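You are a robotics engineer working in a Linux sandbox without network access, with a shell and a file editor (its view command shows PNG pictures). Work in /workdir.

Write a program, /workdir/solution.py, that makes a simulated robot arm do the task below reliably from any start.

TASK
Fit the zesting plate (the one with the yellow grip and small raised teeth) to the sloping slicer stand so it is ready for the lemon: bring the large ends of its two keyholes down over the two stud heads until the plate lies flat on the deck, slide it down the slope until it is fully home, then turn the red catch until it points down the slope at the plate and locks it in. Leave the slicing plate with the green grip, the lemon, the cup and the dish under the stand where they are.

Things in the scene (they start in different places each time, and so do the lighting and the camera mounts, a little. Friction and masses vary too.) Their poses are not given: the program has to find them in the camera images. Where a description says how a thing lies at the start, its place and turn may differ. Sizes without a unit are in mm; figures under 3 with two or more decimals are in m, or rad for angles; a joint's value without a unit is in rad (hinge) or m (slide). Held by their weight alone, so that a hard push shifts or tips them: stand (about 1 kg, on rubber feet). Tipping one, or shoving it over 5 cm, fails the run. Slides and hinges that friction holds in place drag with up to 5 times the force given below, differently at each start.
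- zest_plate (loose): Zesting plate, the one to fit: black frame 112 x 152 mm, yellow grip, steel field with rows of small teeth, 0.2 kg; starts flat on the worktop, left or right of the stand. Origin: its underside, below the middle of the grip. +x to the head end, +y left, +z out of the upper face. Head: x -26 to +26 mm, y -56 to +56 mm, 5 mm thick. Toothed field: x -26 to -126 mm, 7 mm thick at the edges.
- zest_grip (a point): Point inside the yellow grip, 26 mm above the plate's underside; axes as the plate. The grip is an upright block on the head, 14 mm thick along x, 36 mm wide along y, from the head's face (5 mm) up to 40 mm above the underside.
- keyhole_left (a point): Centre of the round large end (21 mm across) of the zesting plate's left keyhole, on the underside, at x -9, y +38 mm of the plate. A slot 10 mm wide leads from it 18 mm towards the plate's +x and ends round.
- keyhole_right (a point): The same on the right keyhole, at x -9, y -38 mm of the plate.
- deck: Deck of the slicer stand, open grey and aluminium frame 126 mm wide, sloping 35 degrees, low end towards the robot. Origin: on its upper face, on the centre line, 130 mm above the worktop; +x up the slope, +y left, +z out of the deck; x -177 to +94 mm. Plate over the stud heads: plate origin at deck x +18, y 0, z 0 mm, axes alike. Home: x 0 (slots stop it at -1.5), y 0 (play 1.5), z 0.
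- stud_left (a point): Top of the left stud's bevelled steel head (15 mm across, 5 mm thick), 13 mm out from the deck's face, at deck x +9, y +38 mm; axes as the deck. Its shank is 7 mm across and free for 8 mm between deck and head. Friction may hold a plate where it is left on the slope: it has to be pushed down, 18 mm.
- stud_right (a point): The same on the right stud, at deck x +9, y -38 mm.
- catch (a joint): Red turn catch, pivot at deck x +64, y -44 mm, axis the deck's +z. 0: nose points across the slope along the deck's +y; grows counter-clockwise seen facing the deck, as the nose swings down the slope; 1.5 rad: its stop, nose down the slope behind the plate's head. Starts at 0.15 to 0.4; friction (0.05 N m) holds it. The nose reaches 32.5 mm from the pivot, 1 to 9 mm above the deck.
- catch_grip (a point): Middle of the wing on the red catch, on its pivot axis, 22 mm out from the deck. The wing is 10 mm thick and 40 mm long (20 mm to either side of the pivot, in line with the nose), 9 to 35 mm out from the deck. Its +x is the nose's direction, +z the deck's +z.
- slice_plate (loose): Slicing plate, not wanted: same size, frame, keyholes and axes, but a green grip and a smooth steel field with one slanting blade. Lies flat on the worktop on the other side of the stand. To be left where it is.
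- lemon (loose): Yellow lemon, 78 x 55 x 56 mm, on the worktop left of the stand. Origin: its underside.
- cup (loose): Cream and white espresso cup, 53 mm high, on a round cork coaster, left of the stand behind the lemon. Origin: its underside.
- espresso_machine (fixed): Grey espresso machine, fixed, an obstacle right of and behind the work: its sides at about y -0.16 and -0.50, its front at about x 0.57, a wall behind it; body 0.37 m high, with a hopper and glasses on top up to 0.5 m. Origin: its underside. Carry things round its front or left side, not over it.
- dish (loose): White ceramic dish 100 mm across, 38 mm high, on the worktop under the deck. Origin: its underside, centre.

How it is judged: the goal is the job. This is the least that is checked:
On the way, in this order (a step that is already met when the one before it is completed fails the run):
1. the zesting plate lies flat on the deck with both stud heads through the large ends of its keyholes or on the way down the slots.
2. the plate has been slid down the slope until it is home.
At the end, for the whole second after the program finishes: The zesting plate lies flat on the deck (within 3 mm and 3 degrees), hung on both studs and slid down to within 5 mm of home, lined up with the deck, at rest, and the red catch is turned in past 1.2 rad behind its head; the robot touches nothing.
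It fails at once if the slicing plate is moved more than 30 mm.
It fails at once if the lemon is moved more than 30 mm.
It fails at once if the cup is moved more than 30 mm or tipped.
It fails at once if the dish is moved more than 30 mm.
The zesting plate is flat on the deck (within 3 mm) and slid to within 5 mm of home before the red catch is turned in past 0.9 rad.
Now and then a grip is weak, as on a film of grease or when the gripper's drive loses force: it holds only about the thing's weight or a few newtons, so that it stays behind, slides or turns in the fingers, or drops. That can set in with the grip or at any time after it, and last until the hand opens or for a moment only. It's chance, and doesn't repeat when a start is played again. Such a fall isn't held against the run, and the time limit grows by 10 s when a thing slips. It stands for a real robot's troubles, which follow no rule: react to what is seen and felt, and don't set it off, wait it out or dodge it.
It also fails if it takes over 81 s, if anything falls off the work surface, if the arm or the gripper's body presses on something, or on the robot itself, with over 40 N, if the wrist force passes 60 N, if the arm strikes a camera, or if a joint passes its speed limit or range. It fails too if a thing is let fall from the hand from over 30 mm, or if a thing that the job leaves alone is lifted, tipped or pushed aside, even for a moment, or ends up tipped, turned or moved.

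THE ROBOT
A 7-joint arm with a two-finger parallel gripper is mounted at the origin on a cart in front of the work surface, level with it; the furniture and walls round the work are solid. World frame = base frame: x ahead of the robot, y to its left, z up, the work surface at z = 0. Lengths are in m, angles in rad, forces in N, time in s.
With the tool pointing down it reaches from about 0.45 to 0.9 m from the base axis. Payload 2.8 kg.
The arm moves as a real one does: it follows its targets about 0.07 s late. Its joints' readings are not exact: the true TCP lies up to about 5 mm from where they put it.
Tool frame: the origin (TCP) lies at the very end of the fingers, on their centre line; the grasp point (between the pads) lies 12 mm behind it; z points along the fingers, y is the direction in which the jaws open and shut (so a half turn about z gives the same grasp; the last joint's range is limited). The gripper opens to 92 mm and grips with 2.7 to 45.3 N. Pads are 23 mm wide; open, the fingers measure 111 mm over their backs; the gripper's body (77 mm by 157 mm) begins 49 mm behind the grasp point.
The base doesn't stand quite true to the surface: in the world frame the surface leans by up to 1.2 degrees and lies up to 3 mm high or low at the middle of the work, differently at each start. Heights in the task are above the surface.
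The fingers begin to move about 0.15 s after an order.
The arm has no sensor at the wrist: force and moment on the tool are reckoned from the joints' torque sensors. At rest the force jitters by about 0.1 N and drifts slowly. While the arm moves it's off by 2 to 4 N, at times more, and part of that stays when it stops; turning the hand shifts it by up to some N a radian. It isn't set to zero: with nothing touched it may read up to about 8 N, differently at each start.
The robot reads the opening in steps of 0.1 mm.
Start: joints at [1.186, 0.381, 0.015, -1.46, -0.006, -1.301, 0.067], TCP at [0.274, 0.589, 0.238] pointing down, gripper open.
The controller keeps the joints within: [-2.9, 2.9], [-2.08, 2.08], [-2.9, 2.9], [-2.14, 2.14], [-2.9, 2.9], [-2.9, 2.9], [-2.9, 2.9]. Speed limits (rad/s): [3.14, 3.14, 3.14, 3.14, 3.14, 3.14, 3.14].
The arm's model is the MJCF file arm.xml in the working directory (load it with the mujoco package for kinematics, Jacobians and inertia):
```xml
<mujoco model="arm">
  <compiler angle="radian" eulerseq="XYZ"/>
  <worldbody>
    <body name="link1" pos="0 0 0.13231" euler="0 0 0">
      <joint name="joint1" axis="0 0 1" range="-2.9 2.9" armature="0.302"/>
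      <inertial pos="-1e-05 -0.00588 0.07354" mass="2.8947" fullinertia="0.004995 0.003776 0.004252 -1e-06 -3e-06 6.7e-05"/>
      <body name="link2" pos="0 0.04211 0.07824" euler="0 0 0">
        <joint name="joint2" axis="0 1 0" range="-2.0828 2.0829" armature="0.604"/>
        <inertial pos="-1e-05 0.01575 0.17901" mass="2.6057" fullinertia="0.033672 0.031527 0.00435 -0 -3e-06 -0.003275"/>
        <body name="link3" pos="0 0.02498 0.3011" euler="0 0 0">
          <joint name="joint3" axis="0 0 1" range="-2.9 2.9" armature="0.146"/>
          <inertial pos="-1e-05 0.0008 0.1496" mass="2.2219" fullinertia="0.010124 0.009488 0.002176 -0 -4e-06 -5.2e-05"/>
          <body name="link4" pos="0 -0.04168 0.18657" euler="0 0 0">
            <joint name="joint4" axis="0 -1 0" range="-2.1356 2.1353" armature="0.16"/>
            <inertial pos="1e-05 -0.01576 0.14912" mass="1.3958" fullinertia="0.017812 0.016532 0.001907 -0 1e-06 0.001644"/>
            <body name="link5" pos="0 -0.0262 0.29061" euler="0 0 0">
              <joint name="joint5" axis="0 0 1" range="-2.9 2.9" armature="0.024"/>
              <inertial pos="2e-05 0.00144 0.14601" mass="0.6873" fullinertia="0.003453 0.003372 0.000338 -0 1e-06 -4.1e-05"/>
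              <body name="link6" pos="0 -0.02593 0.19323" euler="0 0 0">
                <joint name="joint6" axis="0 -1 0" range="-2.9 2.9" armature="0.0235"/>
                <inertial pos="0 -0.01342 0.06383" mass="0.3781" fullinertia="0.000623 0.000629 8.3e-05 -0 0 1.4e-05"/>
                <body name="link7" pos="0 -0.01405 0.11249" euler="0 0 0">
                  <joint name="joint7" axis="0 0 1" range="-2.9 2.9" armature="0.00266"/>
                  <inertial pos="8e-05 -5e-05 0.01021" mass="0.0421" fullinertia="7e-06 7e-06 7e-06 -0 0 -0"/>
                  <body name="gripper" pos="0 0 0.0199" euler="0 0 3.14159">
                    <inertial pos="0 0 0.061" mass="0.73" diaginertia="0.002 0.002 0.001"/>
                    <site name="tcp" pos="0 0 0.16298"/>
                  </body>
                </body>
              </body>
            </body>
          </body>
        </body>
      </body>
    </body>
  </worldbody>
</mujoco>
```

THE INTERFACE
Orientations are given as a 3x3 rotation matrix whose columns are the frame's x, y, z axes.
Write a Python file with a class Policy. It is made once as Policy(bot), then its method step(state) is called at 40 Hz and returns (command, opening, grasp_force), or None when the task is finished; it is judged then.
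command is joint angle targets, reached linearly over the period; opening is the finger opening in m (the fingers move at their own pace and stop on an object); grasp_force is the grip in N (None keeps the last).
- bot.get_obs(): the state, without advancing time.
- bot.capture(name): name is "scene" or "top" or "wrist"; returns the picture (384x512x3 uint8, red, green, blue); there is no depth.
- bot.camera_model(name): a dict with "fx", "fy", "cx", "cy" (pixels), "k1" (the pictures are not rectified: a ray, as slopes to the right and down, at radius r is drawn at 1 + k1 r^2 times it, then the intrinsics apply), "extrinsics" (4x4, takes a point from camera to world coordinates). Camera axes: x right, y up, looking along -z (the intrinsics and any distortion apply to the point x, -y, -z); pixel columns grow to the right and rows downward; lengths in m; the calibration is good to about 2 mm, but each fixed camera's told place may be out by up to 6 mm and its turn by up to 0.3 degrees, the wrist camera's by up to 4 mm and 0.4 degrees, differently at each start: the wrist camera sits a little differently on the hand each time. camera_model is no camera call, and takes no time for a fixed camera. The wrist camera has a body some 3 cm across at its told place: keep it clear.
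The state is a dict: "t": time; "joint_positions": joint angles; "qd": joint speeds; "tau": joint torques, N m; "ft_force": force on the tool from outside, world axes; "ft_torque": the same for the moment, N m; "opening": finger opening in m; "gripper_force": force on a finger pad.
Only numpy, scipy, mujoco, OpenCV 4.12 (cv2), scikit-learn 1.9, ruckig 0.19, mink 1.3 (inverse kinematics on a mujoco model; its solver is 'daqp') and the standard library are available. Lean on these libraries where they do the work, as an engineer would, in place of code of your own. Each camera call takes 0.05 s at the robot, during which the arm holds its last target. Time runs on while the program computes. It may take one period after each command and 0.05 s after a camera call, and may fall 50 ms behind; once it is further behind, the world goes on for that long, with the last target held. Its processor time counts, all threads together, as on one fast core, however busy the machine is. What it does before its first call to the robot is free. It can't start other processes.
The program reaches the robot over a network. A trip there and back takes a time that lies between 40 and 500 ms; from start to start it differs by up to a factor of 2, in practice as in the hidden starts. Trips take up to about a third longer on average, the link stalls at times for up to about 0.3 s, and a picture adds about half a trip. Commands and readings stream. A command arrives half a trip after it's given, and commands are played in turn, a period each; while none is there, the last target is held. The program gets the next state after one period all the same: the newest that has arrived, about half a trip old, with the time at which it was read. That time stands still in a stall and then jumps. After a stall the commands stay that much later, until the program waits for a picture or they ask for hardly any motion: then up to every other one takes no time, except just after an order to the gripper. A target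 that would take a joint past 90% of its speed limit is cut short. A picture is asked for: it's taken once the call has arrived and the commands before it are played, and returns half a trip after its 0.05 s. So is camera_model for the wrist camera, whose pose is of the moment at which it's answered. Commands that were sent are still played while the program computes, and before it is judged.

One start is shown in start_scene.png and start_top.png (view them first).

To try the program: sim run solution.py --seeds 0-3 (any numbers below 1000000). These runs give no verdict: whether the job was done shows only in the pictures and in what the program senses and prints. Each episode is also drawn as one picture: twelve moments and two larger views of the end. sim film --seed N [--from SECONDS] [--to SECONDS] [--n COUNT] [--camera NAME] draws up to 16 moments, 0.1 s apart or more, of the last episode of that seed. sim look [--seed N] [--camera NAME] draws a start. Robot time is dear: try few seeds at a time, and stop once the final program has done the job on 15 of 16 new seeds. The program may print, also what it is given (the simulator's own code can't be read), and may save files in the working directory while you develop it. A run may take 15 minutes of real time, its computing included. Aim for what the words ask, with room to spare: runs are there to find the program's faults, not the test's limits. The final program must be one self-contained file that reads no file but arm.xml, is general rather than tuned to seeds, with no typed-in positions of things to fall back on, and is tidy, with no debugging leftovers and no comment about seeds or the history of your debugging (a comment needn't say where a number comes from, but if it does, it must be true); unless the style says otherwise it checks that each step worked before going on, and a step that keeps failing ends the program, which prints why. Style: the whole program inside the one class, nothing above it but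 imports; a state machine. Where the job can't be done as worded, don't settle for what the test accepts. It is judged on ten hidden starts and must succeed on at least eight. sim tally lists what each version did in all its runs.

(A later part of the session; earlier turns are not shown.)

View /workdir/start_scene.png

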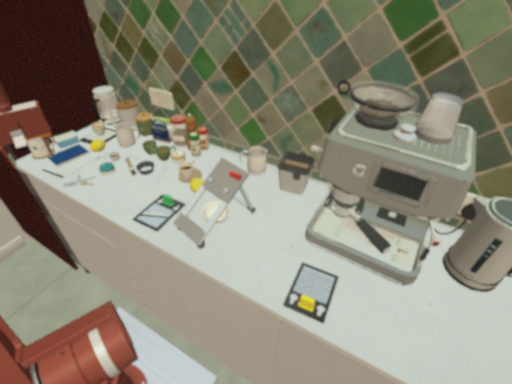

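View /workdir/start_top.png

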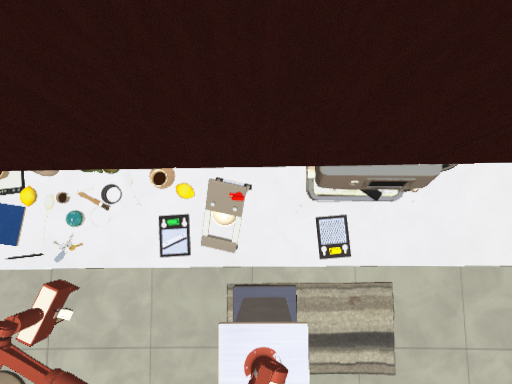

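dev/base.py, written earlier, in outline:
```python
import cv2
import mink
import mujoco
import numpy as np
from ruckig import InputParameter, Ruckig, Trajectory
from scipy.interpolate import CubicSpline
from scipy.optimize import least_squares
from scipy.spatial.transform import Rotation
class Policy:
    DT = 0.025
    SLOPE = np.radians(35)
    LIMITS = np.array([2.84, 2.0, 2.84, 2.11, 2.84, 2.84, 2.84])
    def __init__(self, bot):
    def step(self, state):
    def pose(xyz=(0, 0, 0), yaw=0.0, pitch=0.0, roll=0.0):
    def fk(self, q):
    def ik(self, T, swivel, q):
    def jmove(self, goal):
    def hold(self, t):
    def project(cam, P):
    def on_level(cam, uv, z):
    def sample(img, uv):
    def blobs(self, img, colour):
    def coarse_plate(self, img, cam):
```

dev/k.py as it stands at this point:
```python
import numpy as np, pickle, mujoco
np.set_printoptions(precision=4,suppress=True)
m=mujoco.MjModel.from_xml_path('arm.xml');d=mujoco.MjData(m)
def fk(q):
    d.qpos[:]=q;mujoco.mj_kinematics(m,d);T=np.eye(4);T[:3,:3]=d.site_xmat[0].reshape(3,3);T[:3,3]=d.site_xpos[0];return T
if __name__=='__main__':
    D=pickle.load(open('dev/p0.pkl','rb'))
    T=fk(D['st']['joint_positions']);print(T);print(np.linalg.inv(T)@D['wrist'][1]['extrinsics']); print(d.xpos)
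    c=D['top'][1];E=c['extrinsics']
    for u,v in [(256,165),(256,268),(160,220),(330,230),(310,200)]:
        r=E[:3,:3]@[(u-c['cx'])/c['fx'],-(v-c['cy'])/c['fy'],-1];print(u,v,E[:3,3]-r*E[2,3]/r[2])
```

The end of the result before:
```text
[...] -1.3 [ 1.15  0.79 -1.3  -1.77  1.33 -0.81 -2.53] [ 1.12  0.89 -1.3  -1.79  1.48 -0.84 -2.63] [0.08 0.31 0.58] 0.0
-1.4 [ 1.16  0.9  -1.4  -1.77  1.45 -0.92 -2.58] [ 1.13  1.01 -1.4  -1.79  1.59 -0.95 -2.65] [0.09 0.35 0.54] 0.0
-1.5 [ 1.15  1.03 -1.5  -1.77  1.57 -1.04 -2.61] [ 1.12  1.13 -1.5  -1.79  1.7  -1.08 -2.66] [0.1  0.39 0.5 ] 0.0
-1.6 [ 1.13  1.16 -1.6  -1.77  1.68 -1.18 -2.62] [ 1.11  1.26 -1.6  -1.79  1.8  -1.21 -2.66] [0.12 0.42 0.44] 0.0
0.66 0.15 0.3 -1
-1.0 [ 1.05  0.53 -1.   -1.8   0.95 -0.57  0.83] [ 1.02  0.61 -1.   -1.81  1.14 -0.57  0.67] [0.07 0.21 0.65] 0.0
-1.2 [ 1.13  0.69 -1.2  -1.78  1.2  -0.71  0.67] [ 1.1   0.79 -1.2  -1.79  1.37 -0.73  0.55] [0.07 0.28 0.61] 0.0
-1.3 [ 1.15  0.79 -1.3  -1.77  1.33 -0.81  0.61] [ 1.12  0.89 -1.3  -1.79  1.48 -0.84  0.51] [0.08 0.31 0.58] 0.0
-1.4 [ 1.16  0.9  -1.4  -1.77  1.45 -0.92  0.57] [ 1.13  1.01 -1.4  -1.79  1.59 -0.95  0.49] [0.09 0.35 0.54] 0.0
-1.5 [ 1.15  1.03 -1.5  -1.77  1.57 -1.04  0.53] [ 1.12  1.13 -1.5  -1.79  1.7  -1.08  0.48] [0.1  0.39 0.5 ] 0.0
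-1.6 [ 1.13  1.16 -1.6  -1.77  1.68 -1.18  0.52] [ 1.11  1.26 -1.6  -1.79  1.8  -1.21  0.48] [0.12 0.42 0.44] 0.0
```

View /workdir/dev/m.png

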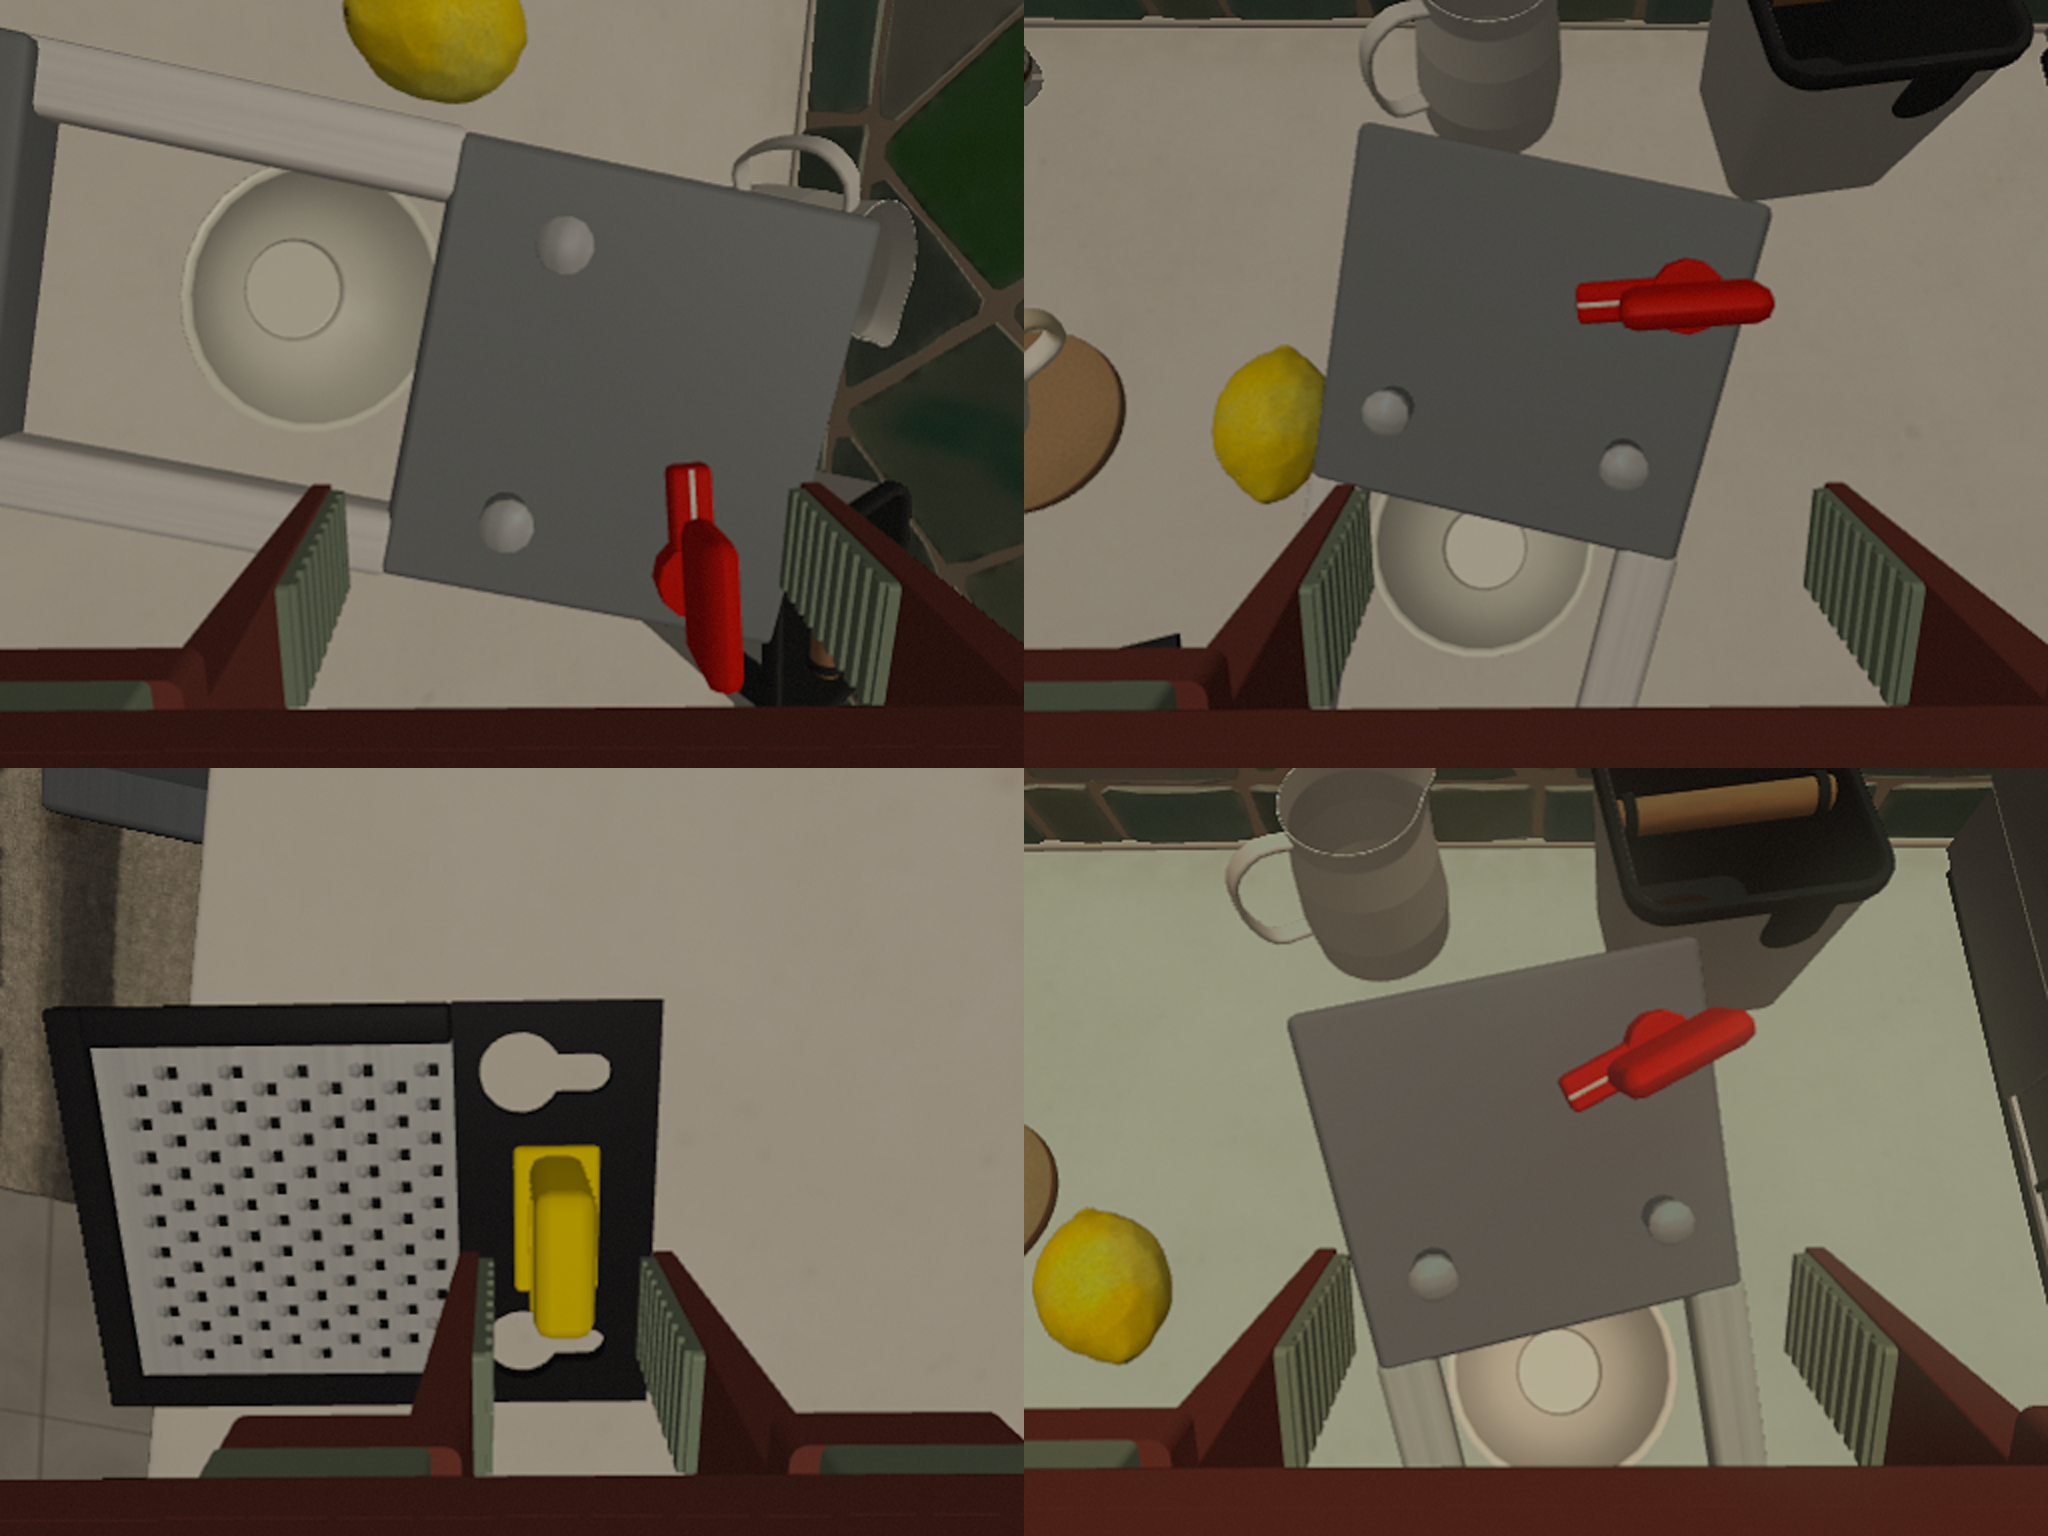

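```bash
cd /workdir; python - <<'E'
import sys;sys.path.insert(0,'dev')
from base import *
import pickle
np.set_printoptions(precision=2,suppress=True)
p=Policy.__new__(Policy)
A={x[0]:x for x in pickle.load(open('dev/d_2871.pkl','rb'))[0]}
B={x[0]:x for x in pickle.load(open('dev/d_2878.pkl','rb'))[0]}
out=[]
for V,pts in [(A['s1'],[(302,117),(274,230),(450,107),(267,71),(229,246),(65,29),(44,189)]),(B['s1'],[(278,128),(281,238),(421,83),(235,89),(244,259),(43,97),(72,245)])]:
    def f(x):
        D=p.pose(x[:3],x[3],x[4],x[5]);P=np.array([[9,38,10],[9,-38,10],[94,63,0],[x[6],63,0],[x[6],-63,0],[-177,63,x[7]],[-177,-63,x[7]]])*1e-3
        return (p.project(V[2],P@D[:3,:3].T+D[:3,3])-pts).ravel()
    r=least_squares(f,[.6,.1,.13,0,-.6,0,-12,0]);print(r.x,r.fun)
    D=p.pose(r.x[:3],*r.x[3:6])
    X,Y=np.meshgrid(np.arange(-200,110,.25),np.arange(80,-80,-.25))
    P=np.stack([X,Y,0*X],-1)*1e-3@D[:3,:3].T+D[:3,3]
    im=p.sample(V[1],p.project(V[2],P))[...,::-1].copy()
    im=np.clip(im*1.5,0,255).astype(np.uint8)
    for x in range(-200,110,10): cv2.line(im,((x+200)*4,0),((x+200)*4,20 if x%50 else 40),(255,0,0))
    for y in range(-80,80,10): cv2.line(im,(0,(80-y)*4),(20 if y%50 else 40,(80-y)*4),(255,0,0))
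    out.append(im)
z=cv2.resize(np.clip(A['w0'][1][230:,:,::-1]*2.,0,255).astype(np.uint8),(1240,373),interpolation=cv2.INTER_CUBIC)
cv2.imwrite('dev/m.png',np.vstack(out+[z]))
rows=[]
for f in ['2871','3753','2966','2878']:
    w={x[0]:x for x in pickle.load(open(f'dev/d_{f}.pkl','rb'))[0]}['w0'][1]
    rows.append(cv2.resize(np.clip(np.hstack([w[230:370,70:190],w[230:370,375:512]])[...,::-1]*2.,0,255).astype(np.uint8),None,fx=4,fy=4,interpolation=cv2.INTER_NEAREST))
cv2.imwrite('dev/m2.png',np.vstack([np.hstack(rows[:2]),np.hstack(rows[2:])]))
E
```

View /workdir/dev/m.png

View /workdir/dev/m2.png

```text
[  0.62   0.15   0.13  -0.24  -0.6    0.02 -21.53   4.98] [-0.47 -0.07 -0.52 -1.32  0.11  0.73  1.05 -0.51 -1.06  0.    0.2  -1.22
  0.74  2.62]
[  0.56   0.05   0.13   0.04  -0.59   0.02 -21.51  -1.87] [ 0.22  0.55 -0.59 -0.95  0.16 -0.41  0.08  0.54 -0.11  0.47 -0.07 -0.55
  0.29  0.4 ]
```

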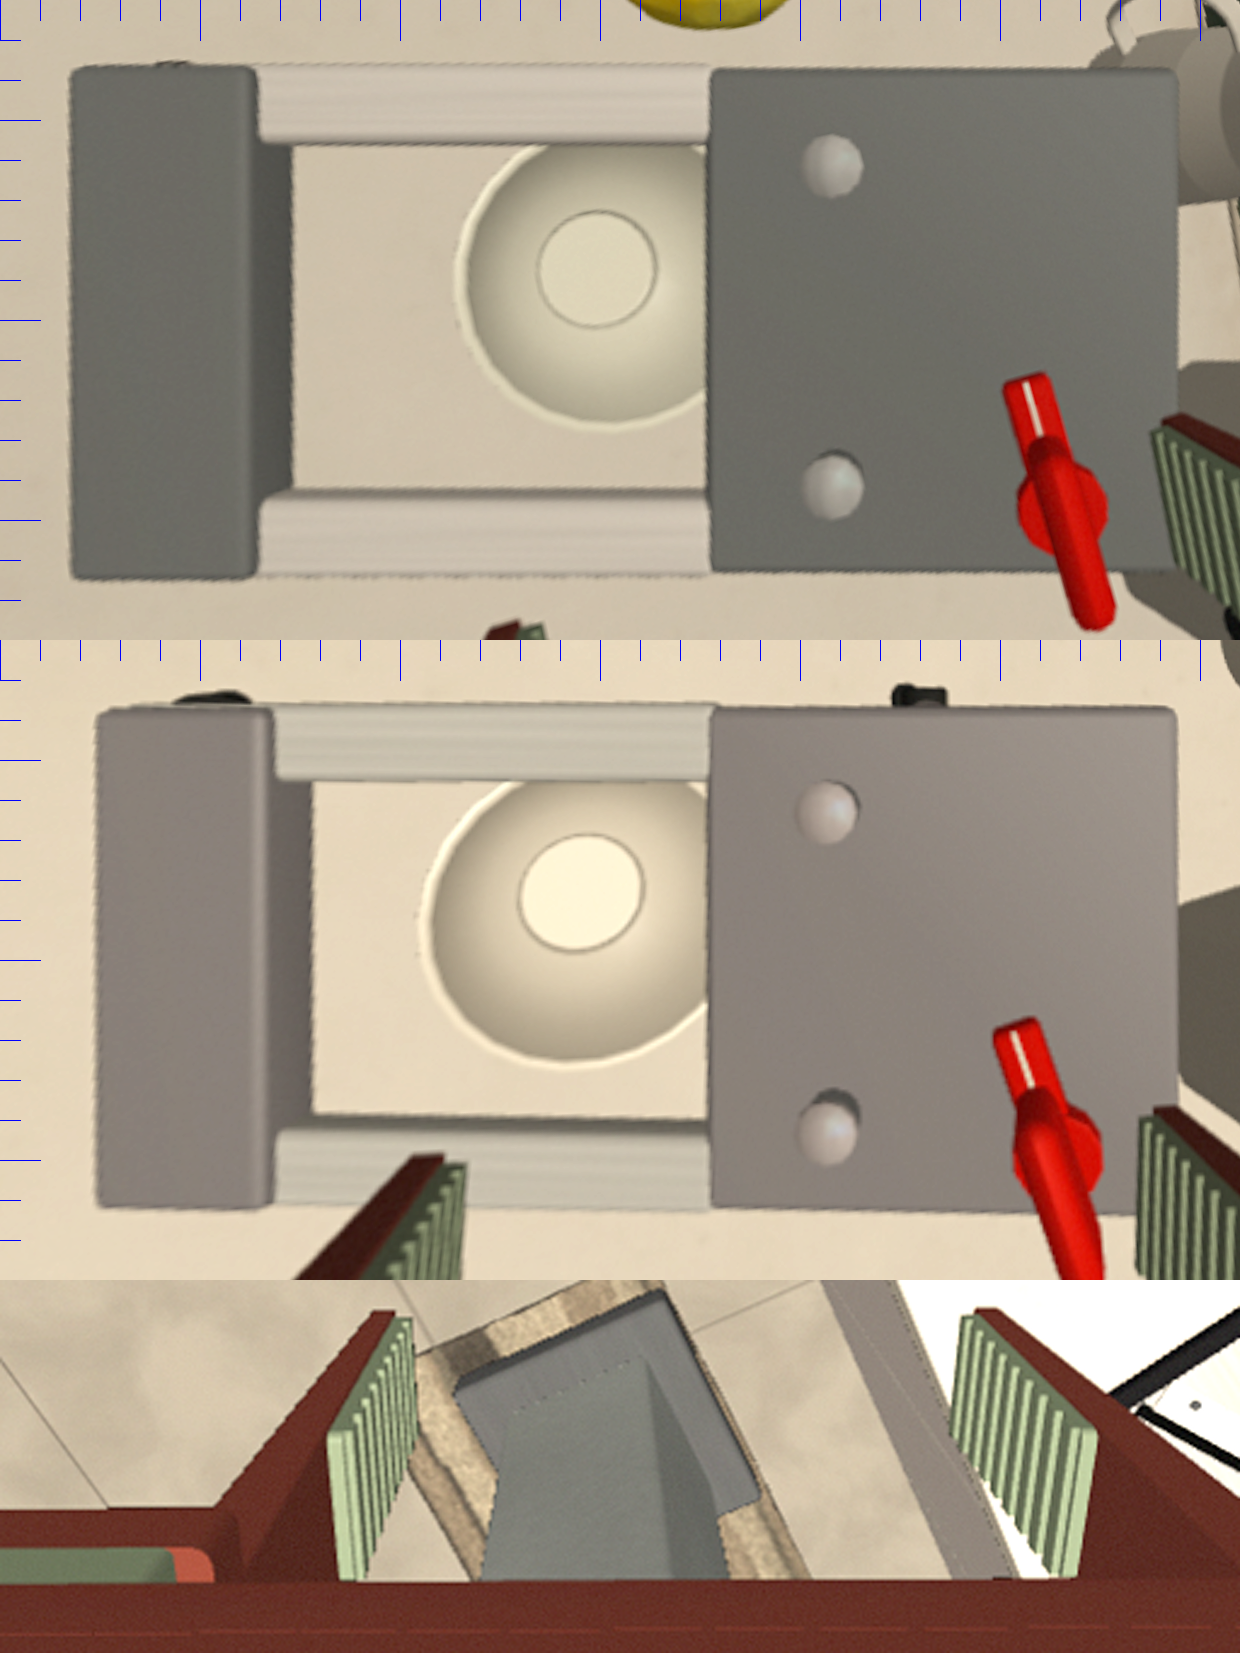

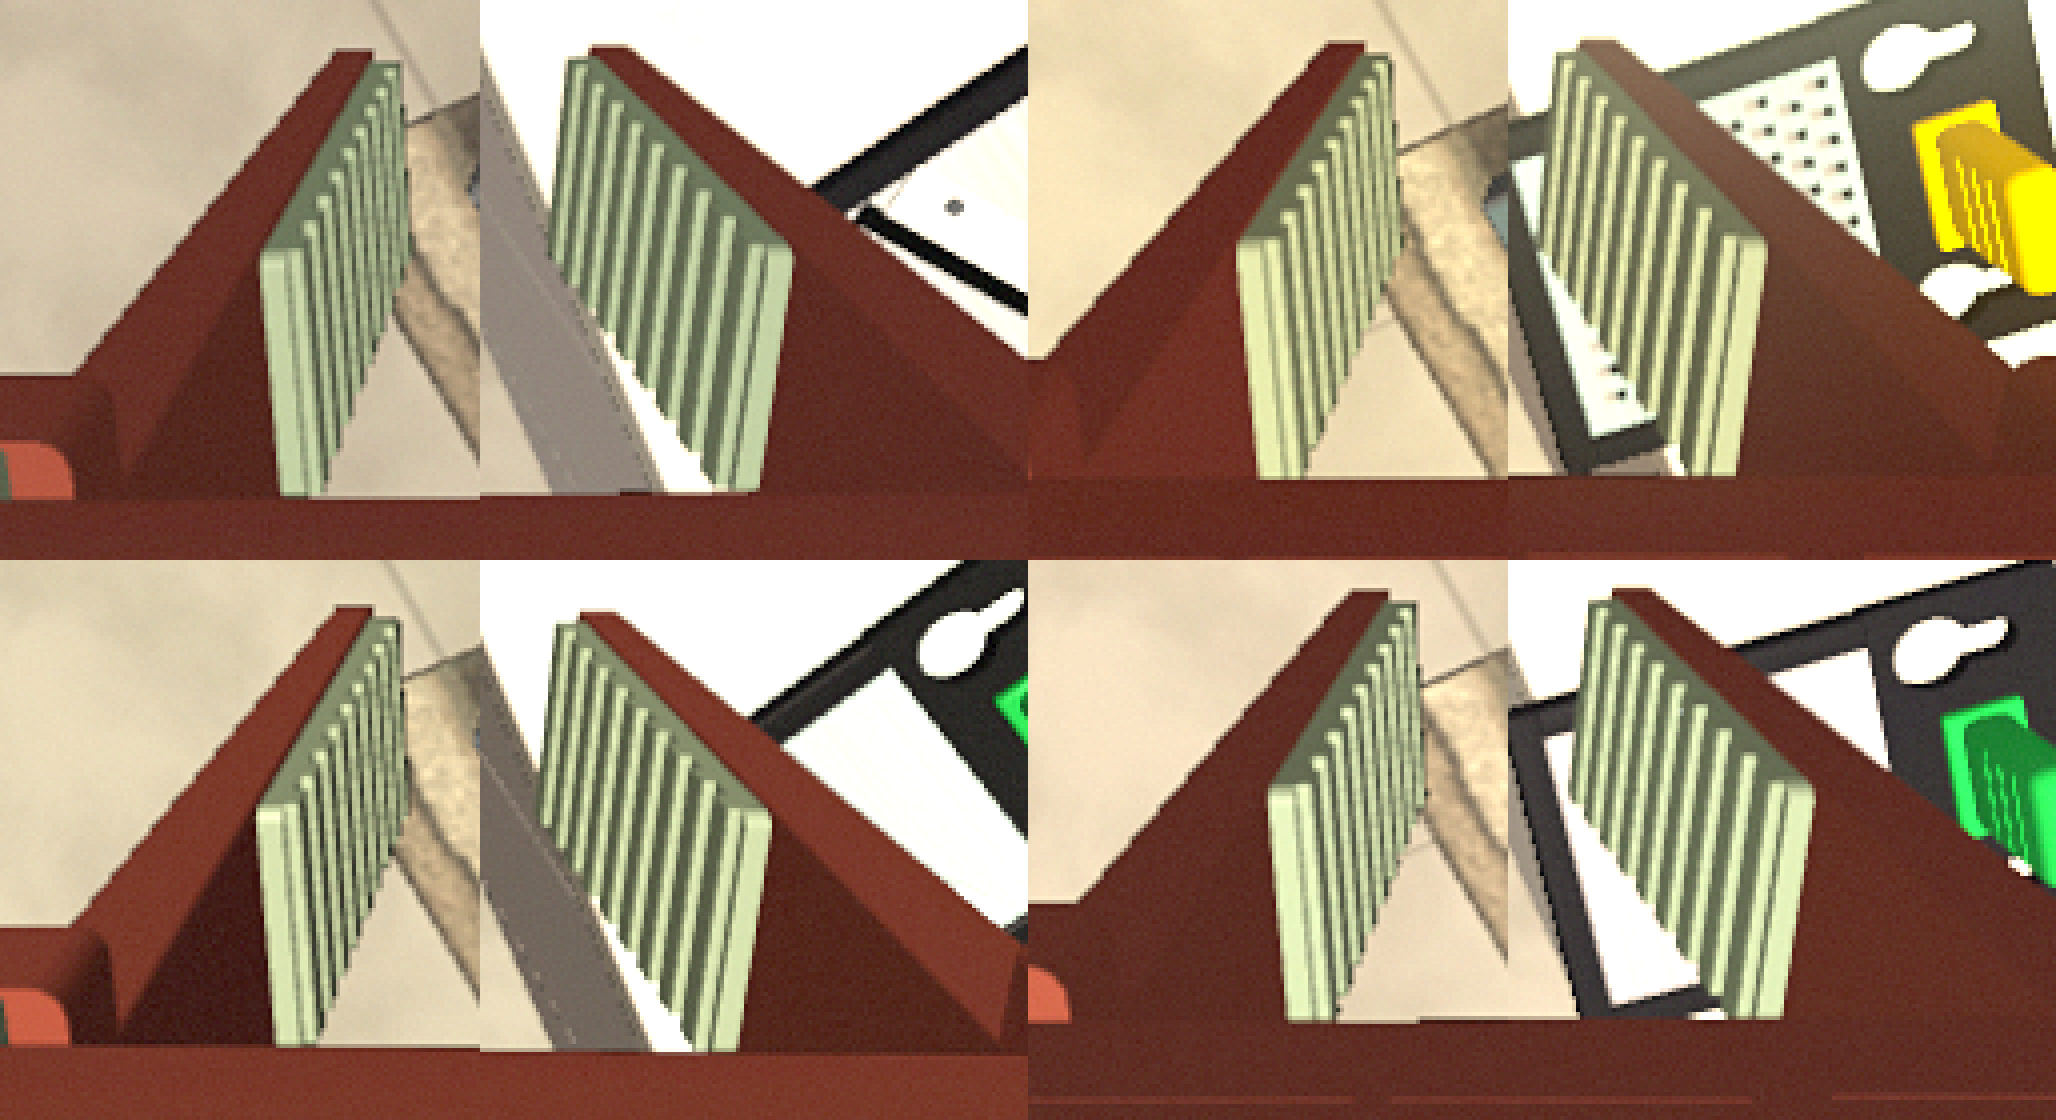

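```bash
cd /workdir; cat > dev/bundle.py <<'E'
import sys;sys.path.insert(0,'dev')
from base import *
from k import fk
import pickle
np.set_printoptions(precision=2,suppress=True,linewidth=200)
p=Policy.__new__(Policy)
def line(a,b,depth=0,n=10):
    a,b=np.array(a,float),np.array(b,float);s=((np.arange(n)+.5)/n)[:,None]
    P=a+s*(b-a);t=(b-a)/np.linalg.norm(b-a)
    return np.stack([P,P-[0,0,depth],P+t],1)*1e-3
def arc(c,r,a0,a1,depth=0,n=14):
    a=np.radians(a0+(a1-a0)*(np.arange(n)+.5)/n);sg=np.sign(a1-a0)
    P=np.array(c)+r*np.stack([np.cos(a),np.sin(a),0*a],1)
    return np.stack([P,P-[0,0,depth],P+sg*np.stack([-np.sin(a),np.cos(a),0*a],1)],1)*1e-3
G0=dict(dx=-22,dz=-1.5,dh=8,lz=0,lx=-135,sz=9,sr=7.5,lend=-177,
  pt=4.5,pz=-37,px=11.5,tx=12,fb=9.5,fb2=20,fx2=12,
  iy=46,ix=-116,iz=5,fz=6,ihx=-26)
SG=dict(dx=3,dz=1,dh=5,lz=5,lx=5,sz=1,sr=.5,lend=.3,pt=2,pz=5,px=.3,tx=2,fb=.5,fb2=10,fx2=2,iy=3,ix=3,iz=3,fz=1,ihx=1)
def deck(g):
    z,h,x,lz=g['dz'],g['dh'],g['dx'],g['lz']
    return np.vstack([line((x+3,-63,z),(91,-63,z),h,20),line((94,-60,z),(94,60,z),h,20),line((91,63,z),(x+3,63,z),h,20),line((x,60,z),(x,-60,z),0,20),
      line((g['lend'],60,lz),(g['lend'],-60,lz),0,20),line((-174,-63,lz),(-138,-63,lz),h,7),line((-138,63,lz),(-174,63,lz),h,7),
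      arc((9,38,g['sz']),g['sr'],360,0),arc((9,-38,g['sz']),g['sr'],360,0)])
def plate(g):
    fz,iy,ix,iz=g['fz'],g['iy'],g['ix'],g['iz']
    L=[line((26,-54,5),(26,54,5),5,16),line((24,56,5),(-24,56,5),5,8),line((-24,-56,5),(24,-56,5),5,8),line((-28,56,fz),(-124,56,fz),fz-1,14),line((-124,-56,fz),(-28,-56,fz),fz-1,14),line((-126,54,fz),(-126,-54,fz),fz-1,16),
     line((ix+2,iy,iz),(-28,iy,iz),0,12),line((-28,-iy,iz),(ix+2,-iy,iz),0,12),line((ix,-iy+2,iz),(ix,iy-2,iz),0,12),line((g['ihx'],iy-2,5),(g['ihx'],-iy+2,5),0,12)]
    for y in(38,-38): L+=[arc((-9,y,5),10.5,320,40,5,14),arc((9,y,5),5,90,-90,5,5)]
    return np.vstack(L)
def hand(g,o):
    L=[]
    for s in(1,-1):
        y=s*(o/2+g['pt']);px=g['px'];pz=g['pz']
        E=[((px,y,-6),(px,y,pz+2),12),((px-2,y,pz),(-6,y,pz),10),((g['tx'],s*(o/2+g['fb']-1),0),(g['tx'],s*(o/2+g['pt']+1),0),4),((g['fx2'],s*(o/2+g['fb2']),-40),(g['tx'],s*(o/2+g['fb']),0),12)]
        for a,b,n in E: L.append(line(*((a,b) if s>0 else (b,a)),0,n))
    return np.vstack(L)
def measure(img,cam,T,edges,R,mask=None):
    uv=p.project(cam,edges@T[:3,:3].T+T[:3,3])
    t=uv[:,2]-uv[:,0];t/=np.linalg.norm(t,axis=1)[:,None];n=np.stack([-t[:,1],t[:,0]],1)
    k=(((uv[:,1]-uv[:,0])*n).sum(1)>0).astype(int);i=np.arange(len(k));c=uv[i,k]
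    s=np.arange(-R-1,R+1.01,.25)
    pr=np.mean([p.sample(img,c[:,None]+s[:,None]*n[:,None]+w*t[:,None]) for w in(-1,0,1)],0)
    g=pr[:,6:]-pr[:,:-6];s=s[3:-3]
    j=(g*(1-.5*(s/R)**2)).argmax(1)
    w=np.clip(g-.6*g[i,j][:,None],0,None)*(np.abs(s-s[j][:,None])<1.3)
    off=(w*s).sum(1)/(w.sum(1)+1e-9)
    ok=(g[i,j]>8)&(j>0)&(j<len(s)-1)&(c>4).all(1)&(c[:,0]<508)&(c[:,1]<345)
    if mask is not None: ok&=p.sample(mask,c[None])[0]==0
    return ok,k,c+off[:,None]*n,n
def resid(cam,T,edges,m):
    ok,k,q,n=m
    P=edges[np.arange(len(k)),k][ok]
    return ((p.project(cam,P@T[:3,:3].T+T[:3,3])-q[ok])*n[ok]).sum(1)
def delta(x):
    T=np.eye(4);T[:3,:3]=Rotation.from_rotvec(x[3:]).as_matrix();T[:3,3]=x[:3];return T
def handmask(img,cam,T,o):
    m=np.zeros(img.shape[:2],np.uint8)
    for s in(1,-1):
        P=np.array([(x,s*(o/2+y),z) for x in(-14,14) for y,z in[(-2,2),(12,2),(-2,-45),(26,-45)]])*1e-3
        cv2.fillConvexPoly(m,cv2.convexHull(p.project(cam,P@T[:3,:3].T+T[:3,3]).astype(np.int32)),1)
    r,g,b=np.moveaxis(img.astype(float),2,0)
    m|=((r>1.7*g)&(r>40)|(g>2*b)&(g>50)).astype(np.uint8)
    return cv2.dilate(m,np.ones((7,7),np.uint8))
if __name__=='__main__':
  init={'2871':((.62,.148,-.23),(.4551,-.2872,.2094)),'3753':((.65,.067,.26),(.4449,.3753,6.1436)),'2966':((.652,.074,-.19),(.4228,-.2966,2.7227)),'2878':((.558,.048,.04),(.4868,-.2879,4.6077))}
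  S=[]
  for f,(d,pl) in init.items():
    V={x[0]:x for x in pickle.load(open(f'dev/d_{f}.pkl','rb'))[0]}
    M=np.linalg.inv(fk(V['w0'][3]['joint_positions']))@V['w0'][2]['extrinsics']
    D=p.pose((d[0],d[1],.13),d[2],-p.SLOPE);P=p.pose((pl[0],pl[1],0),pl[2])
    def single(T,v,E):
        img=v[1][...,1].astype(np.float32);mk=handmask(v[1],v[2],fk(v[3]['joint_positions']),v[3]['opening']*1e3)
        for R in(20,20,12,8,4,3):
            m=measure(img,v[2],T,E,R,mk)
            r=least_squares(lambda x:np.r_[resid(v[2],T@delta(x),E,m),x*[100,100,100,50,50,50]],np.zeros(6),loss='cauchy',f_scale=R/6,x_scale=.001);T=T@delta(r.x)
        print(f,v[0],T[:3,3]*1e3,np.degrees(Rotation.from_matrix(T[:3,:3]).as_euler('ZYX')),m[0].sum(),np.median(np.abs(r.fun)));return T
    D=single(D,V['s1'],deck(G0))
    for t in('s2','s3','s4'):
        if t in V: single(D,V[t],deck(G0))
    P=single(P,V['p1'],plate(G0))
    if 'p2' in V:single(P,V['p2'],plate(G0))
    S.append((V,M,D,P))
  keys=list(G0);ng=len(keys)
  sig=np.r_[[SG[k] for k in keys],np.tile(np.r_[[.002]*3,[.003]*3,[.02]*3,[.05]*3,[.02]*3,[.05]*3,[.002]*7],len(S)),.003,.003,.003]
  def items(x):
    x=x*sig;g={k:G0[k]+x[i] for i,k in enumerate(keys)};ED,EP=deck(g),plate(g)
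    for si,(V,M,D,P) in enumerate(S):
        y=x[ng+si*25:ng+si*25+25];Mm=delta(y[:6])@M
        for t,v in V.items():
            if t in('top','scene'):continue
            F=fk(v[3]['joint_positions']+y[18:]);cam=dict(v[2],extrinsics=F@Mm)
            cam['fx']=cam['fy']=cam['fx']*(1+x[-1]);cam['cx']+=x[-2]*400;cam['cy']+=x[-3]*400
            if t[0]=='s':yield v,cam,D@delta(y[6:12]),ED,F
            if t[0]=='p':yield v,cam,P@delta(y[12:18]),EP,F
            if t in('w0','s3','s1','p1'):yield v,cam,F,hand(g,v[3]['opening']*1e3),None
  x=np.zeros(len(sig))
  for R in(10,7,4,2.5,2):
    ms=[measure(v[1][...,1].astype(np.float32),cam,T,E,R,None if F is None else handmask(v[1],cam,F,v[3]['opening']*1e3)) for v,cam,T,E,F in items(x)]
    r=least_squares(lambda x:np.r_[np.concatenate([resid(cam,T,E,m) for (v,cam,T,E,F),m in zip(items(x),ms)]),x*.5],x,loss='soft_l1',f_scale=R/8,max_nfev=12);x=r.x
    print(R,np.median(np.abs(r.fun)))
  X=x*sig;print({k:round(float(G0[k]+X[i]),2) for i,k in enumerate(keys)},X[-3:]*[400,400,100])
  for si in range(4):print(X[ng+si*25:][:6]*1e3,X[ng+si*25:][18:25]*1e3)
  ims={}
  for (v,cam,T,E,F),m in zip(items(x),ms):
    im=ims.setdefault(id(v),cv2.resize(v[1][...,::-1],None,fx=2,fy=2,interpolation=cv2.INTER_CUBIC))
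    uv=p.project(cam,E[np.arange(len(E)),m[1]]@T[:3,:3].T+T[:3,3])
    for u,ok in zip(uv,m[0]):cv2.circle(im,tuple(((u*2+.5)*8).astype(int)),12,(0,255,0) if ok else (255,0,255),-1,cv2.LINE_AA,3)
  L=list(ims.values());cv2.imwrite('dev/m.png',np.vstack([np.hstack([L[1],L[4]]),np.hstack([L[5],L[9]])]))
E
time python dev/bundle.py
```

View /workdir/dev/m.png

```text
2871 s1 [614.54 151.44 135.25] [-13.94 -33.68   1.36] 119 0.2700758039603664
2871 s2 [613.35 149.16 134.69] [-13.93 -34.2    3.56] 73 0.20926012437201832
2871 s3 [610.96 153.64 135.1 ] [-13.97 -32.07   1.42] 89 0.33656955120055887
2871 s4 [612.94 154.84 136.17] [-13.84 -34.06   0.18] 72 0.1161286006858328
2871 p1 [ 456.3  -286.27    0.22] [12.7  -0.08  0.45] 127 0.1699136537455319
2871 p2 [ 455.91 -286.32    0.59] [12.73 -0.12  0.76] 123 0.17468826980465935
3753 s1 [650.97  74.56 138.92] [ 13.34 -40.16   0.11] 52 0.11772376998158204
3753 s2 [652.27  73.41 141.19] [ 14.06 -39.86   0.04] 32 0.11782689513115423
3753 s3 [658.66  77.3  166.18] [ 12.52 -17.86  18.94] 36 0.586080561948817
3753 s4 [647.64  75.7  146.37] [ 13.53 -25.22   1.27] 20 0.05548652446995747
3753 p1 [445.25 370.57   2.32] [-5.36  1.38  0.05] 124 0.12385655357643446
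3753 p2 [445.42 370.11   2.7 ] [-5.39  1.46  0.09] 115 0.11145476211000481
2966 s1 [657.03  77.74 129.39] [-12.32 -34.26   1.77] 114 0.15807018855917837
2966 s2 [654.64  76.36 130.93] [-12.5  -34.6    4.98] 64 0.17279316227148528
2966 s3 [653.13  80.   128.02] [-12.28 -33.26   1.28] 83 0.3381092438993995
2966 s4 [654.67  83.16 131.82] [-12.03 -33.69   0.01] 86 0.20106209659597477
2966 p1 [ 422.57 -294.69   -6.33] [157.21  -0.01  -1.34] 128 0.1303400196195414
2966 p2 [ 422.28 -294.95   -6.12] [157.13   0.03  -1.23] 124 0.1561835568550331
2878 s1 [555.35  52.73 129.05] [  2.27 -35.48   1.19] 109 0.21908309117672484
2878 s4 [555.98  52.27 130.4 ] [  2.41 -35.37   0.86] 68 0.08183988509071244
2878 p1 [ 490.22 -277.83   -5.05] [-95.09   0.97   1.24] 132 0.12371513524835953
10 0.20497534030709874
7 0.1437608273847577
4 0.1107569447132832
2.5 0.10083331242938515
2 0.09752216008626582
{'dx': -24.05, 'dz': -2.77, 'dh': 7.84, 'lz': 2.23, 'lx': -135.0, 'sz': 9.68, 'sr': 7.16, 'lend': -177.73, 'pt': 2.82, 'pz': -40.62, 'px': 10.98, 'tx': 11.07, 'fb': 4.93, 'fb2': 21.74, 'fx2': 13.33, 'iy': 46.1, 'ix': -116.18, 'iz': 4.97, 'fz': 5.67, 'ihx': -25.85} [-0.58  0.4   0.04]
[ 2.93 -0.77 -0.08 -6.4   2.28  1.37] [-0.01 -0.33 -0.43  5.44 -8.29 -5.64  0.45]
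[ 2.35  3.17 -0.59 -2.56  1.3   2.01] [ 0.03  3.33  1.34  1.24 -7.4  -0.43 11.61]
[ 3.75 -0.15 -1.69  2.25 -0.34 -3.62] [-0.01  2.6   0.2   2.92 -6.68 -5.02  0.05]
[ 0.52  0.33  0.48 -3.65  0.38  0.26] [ 0.02 -0.1  -0.04 -0.2  -4.74 -0.45  3.34]

real	0m29.239s
user	0m47.763s
sys	0m0.201s
```

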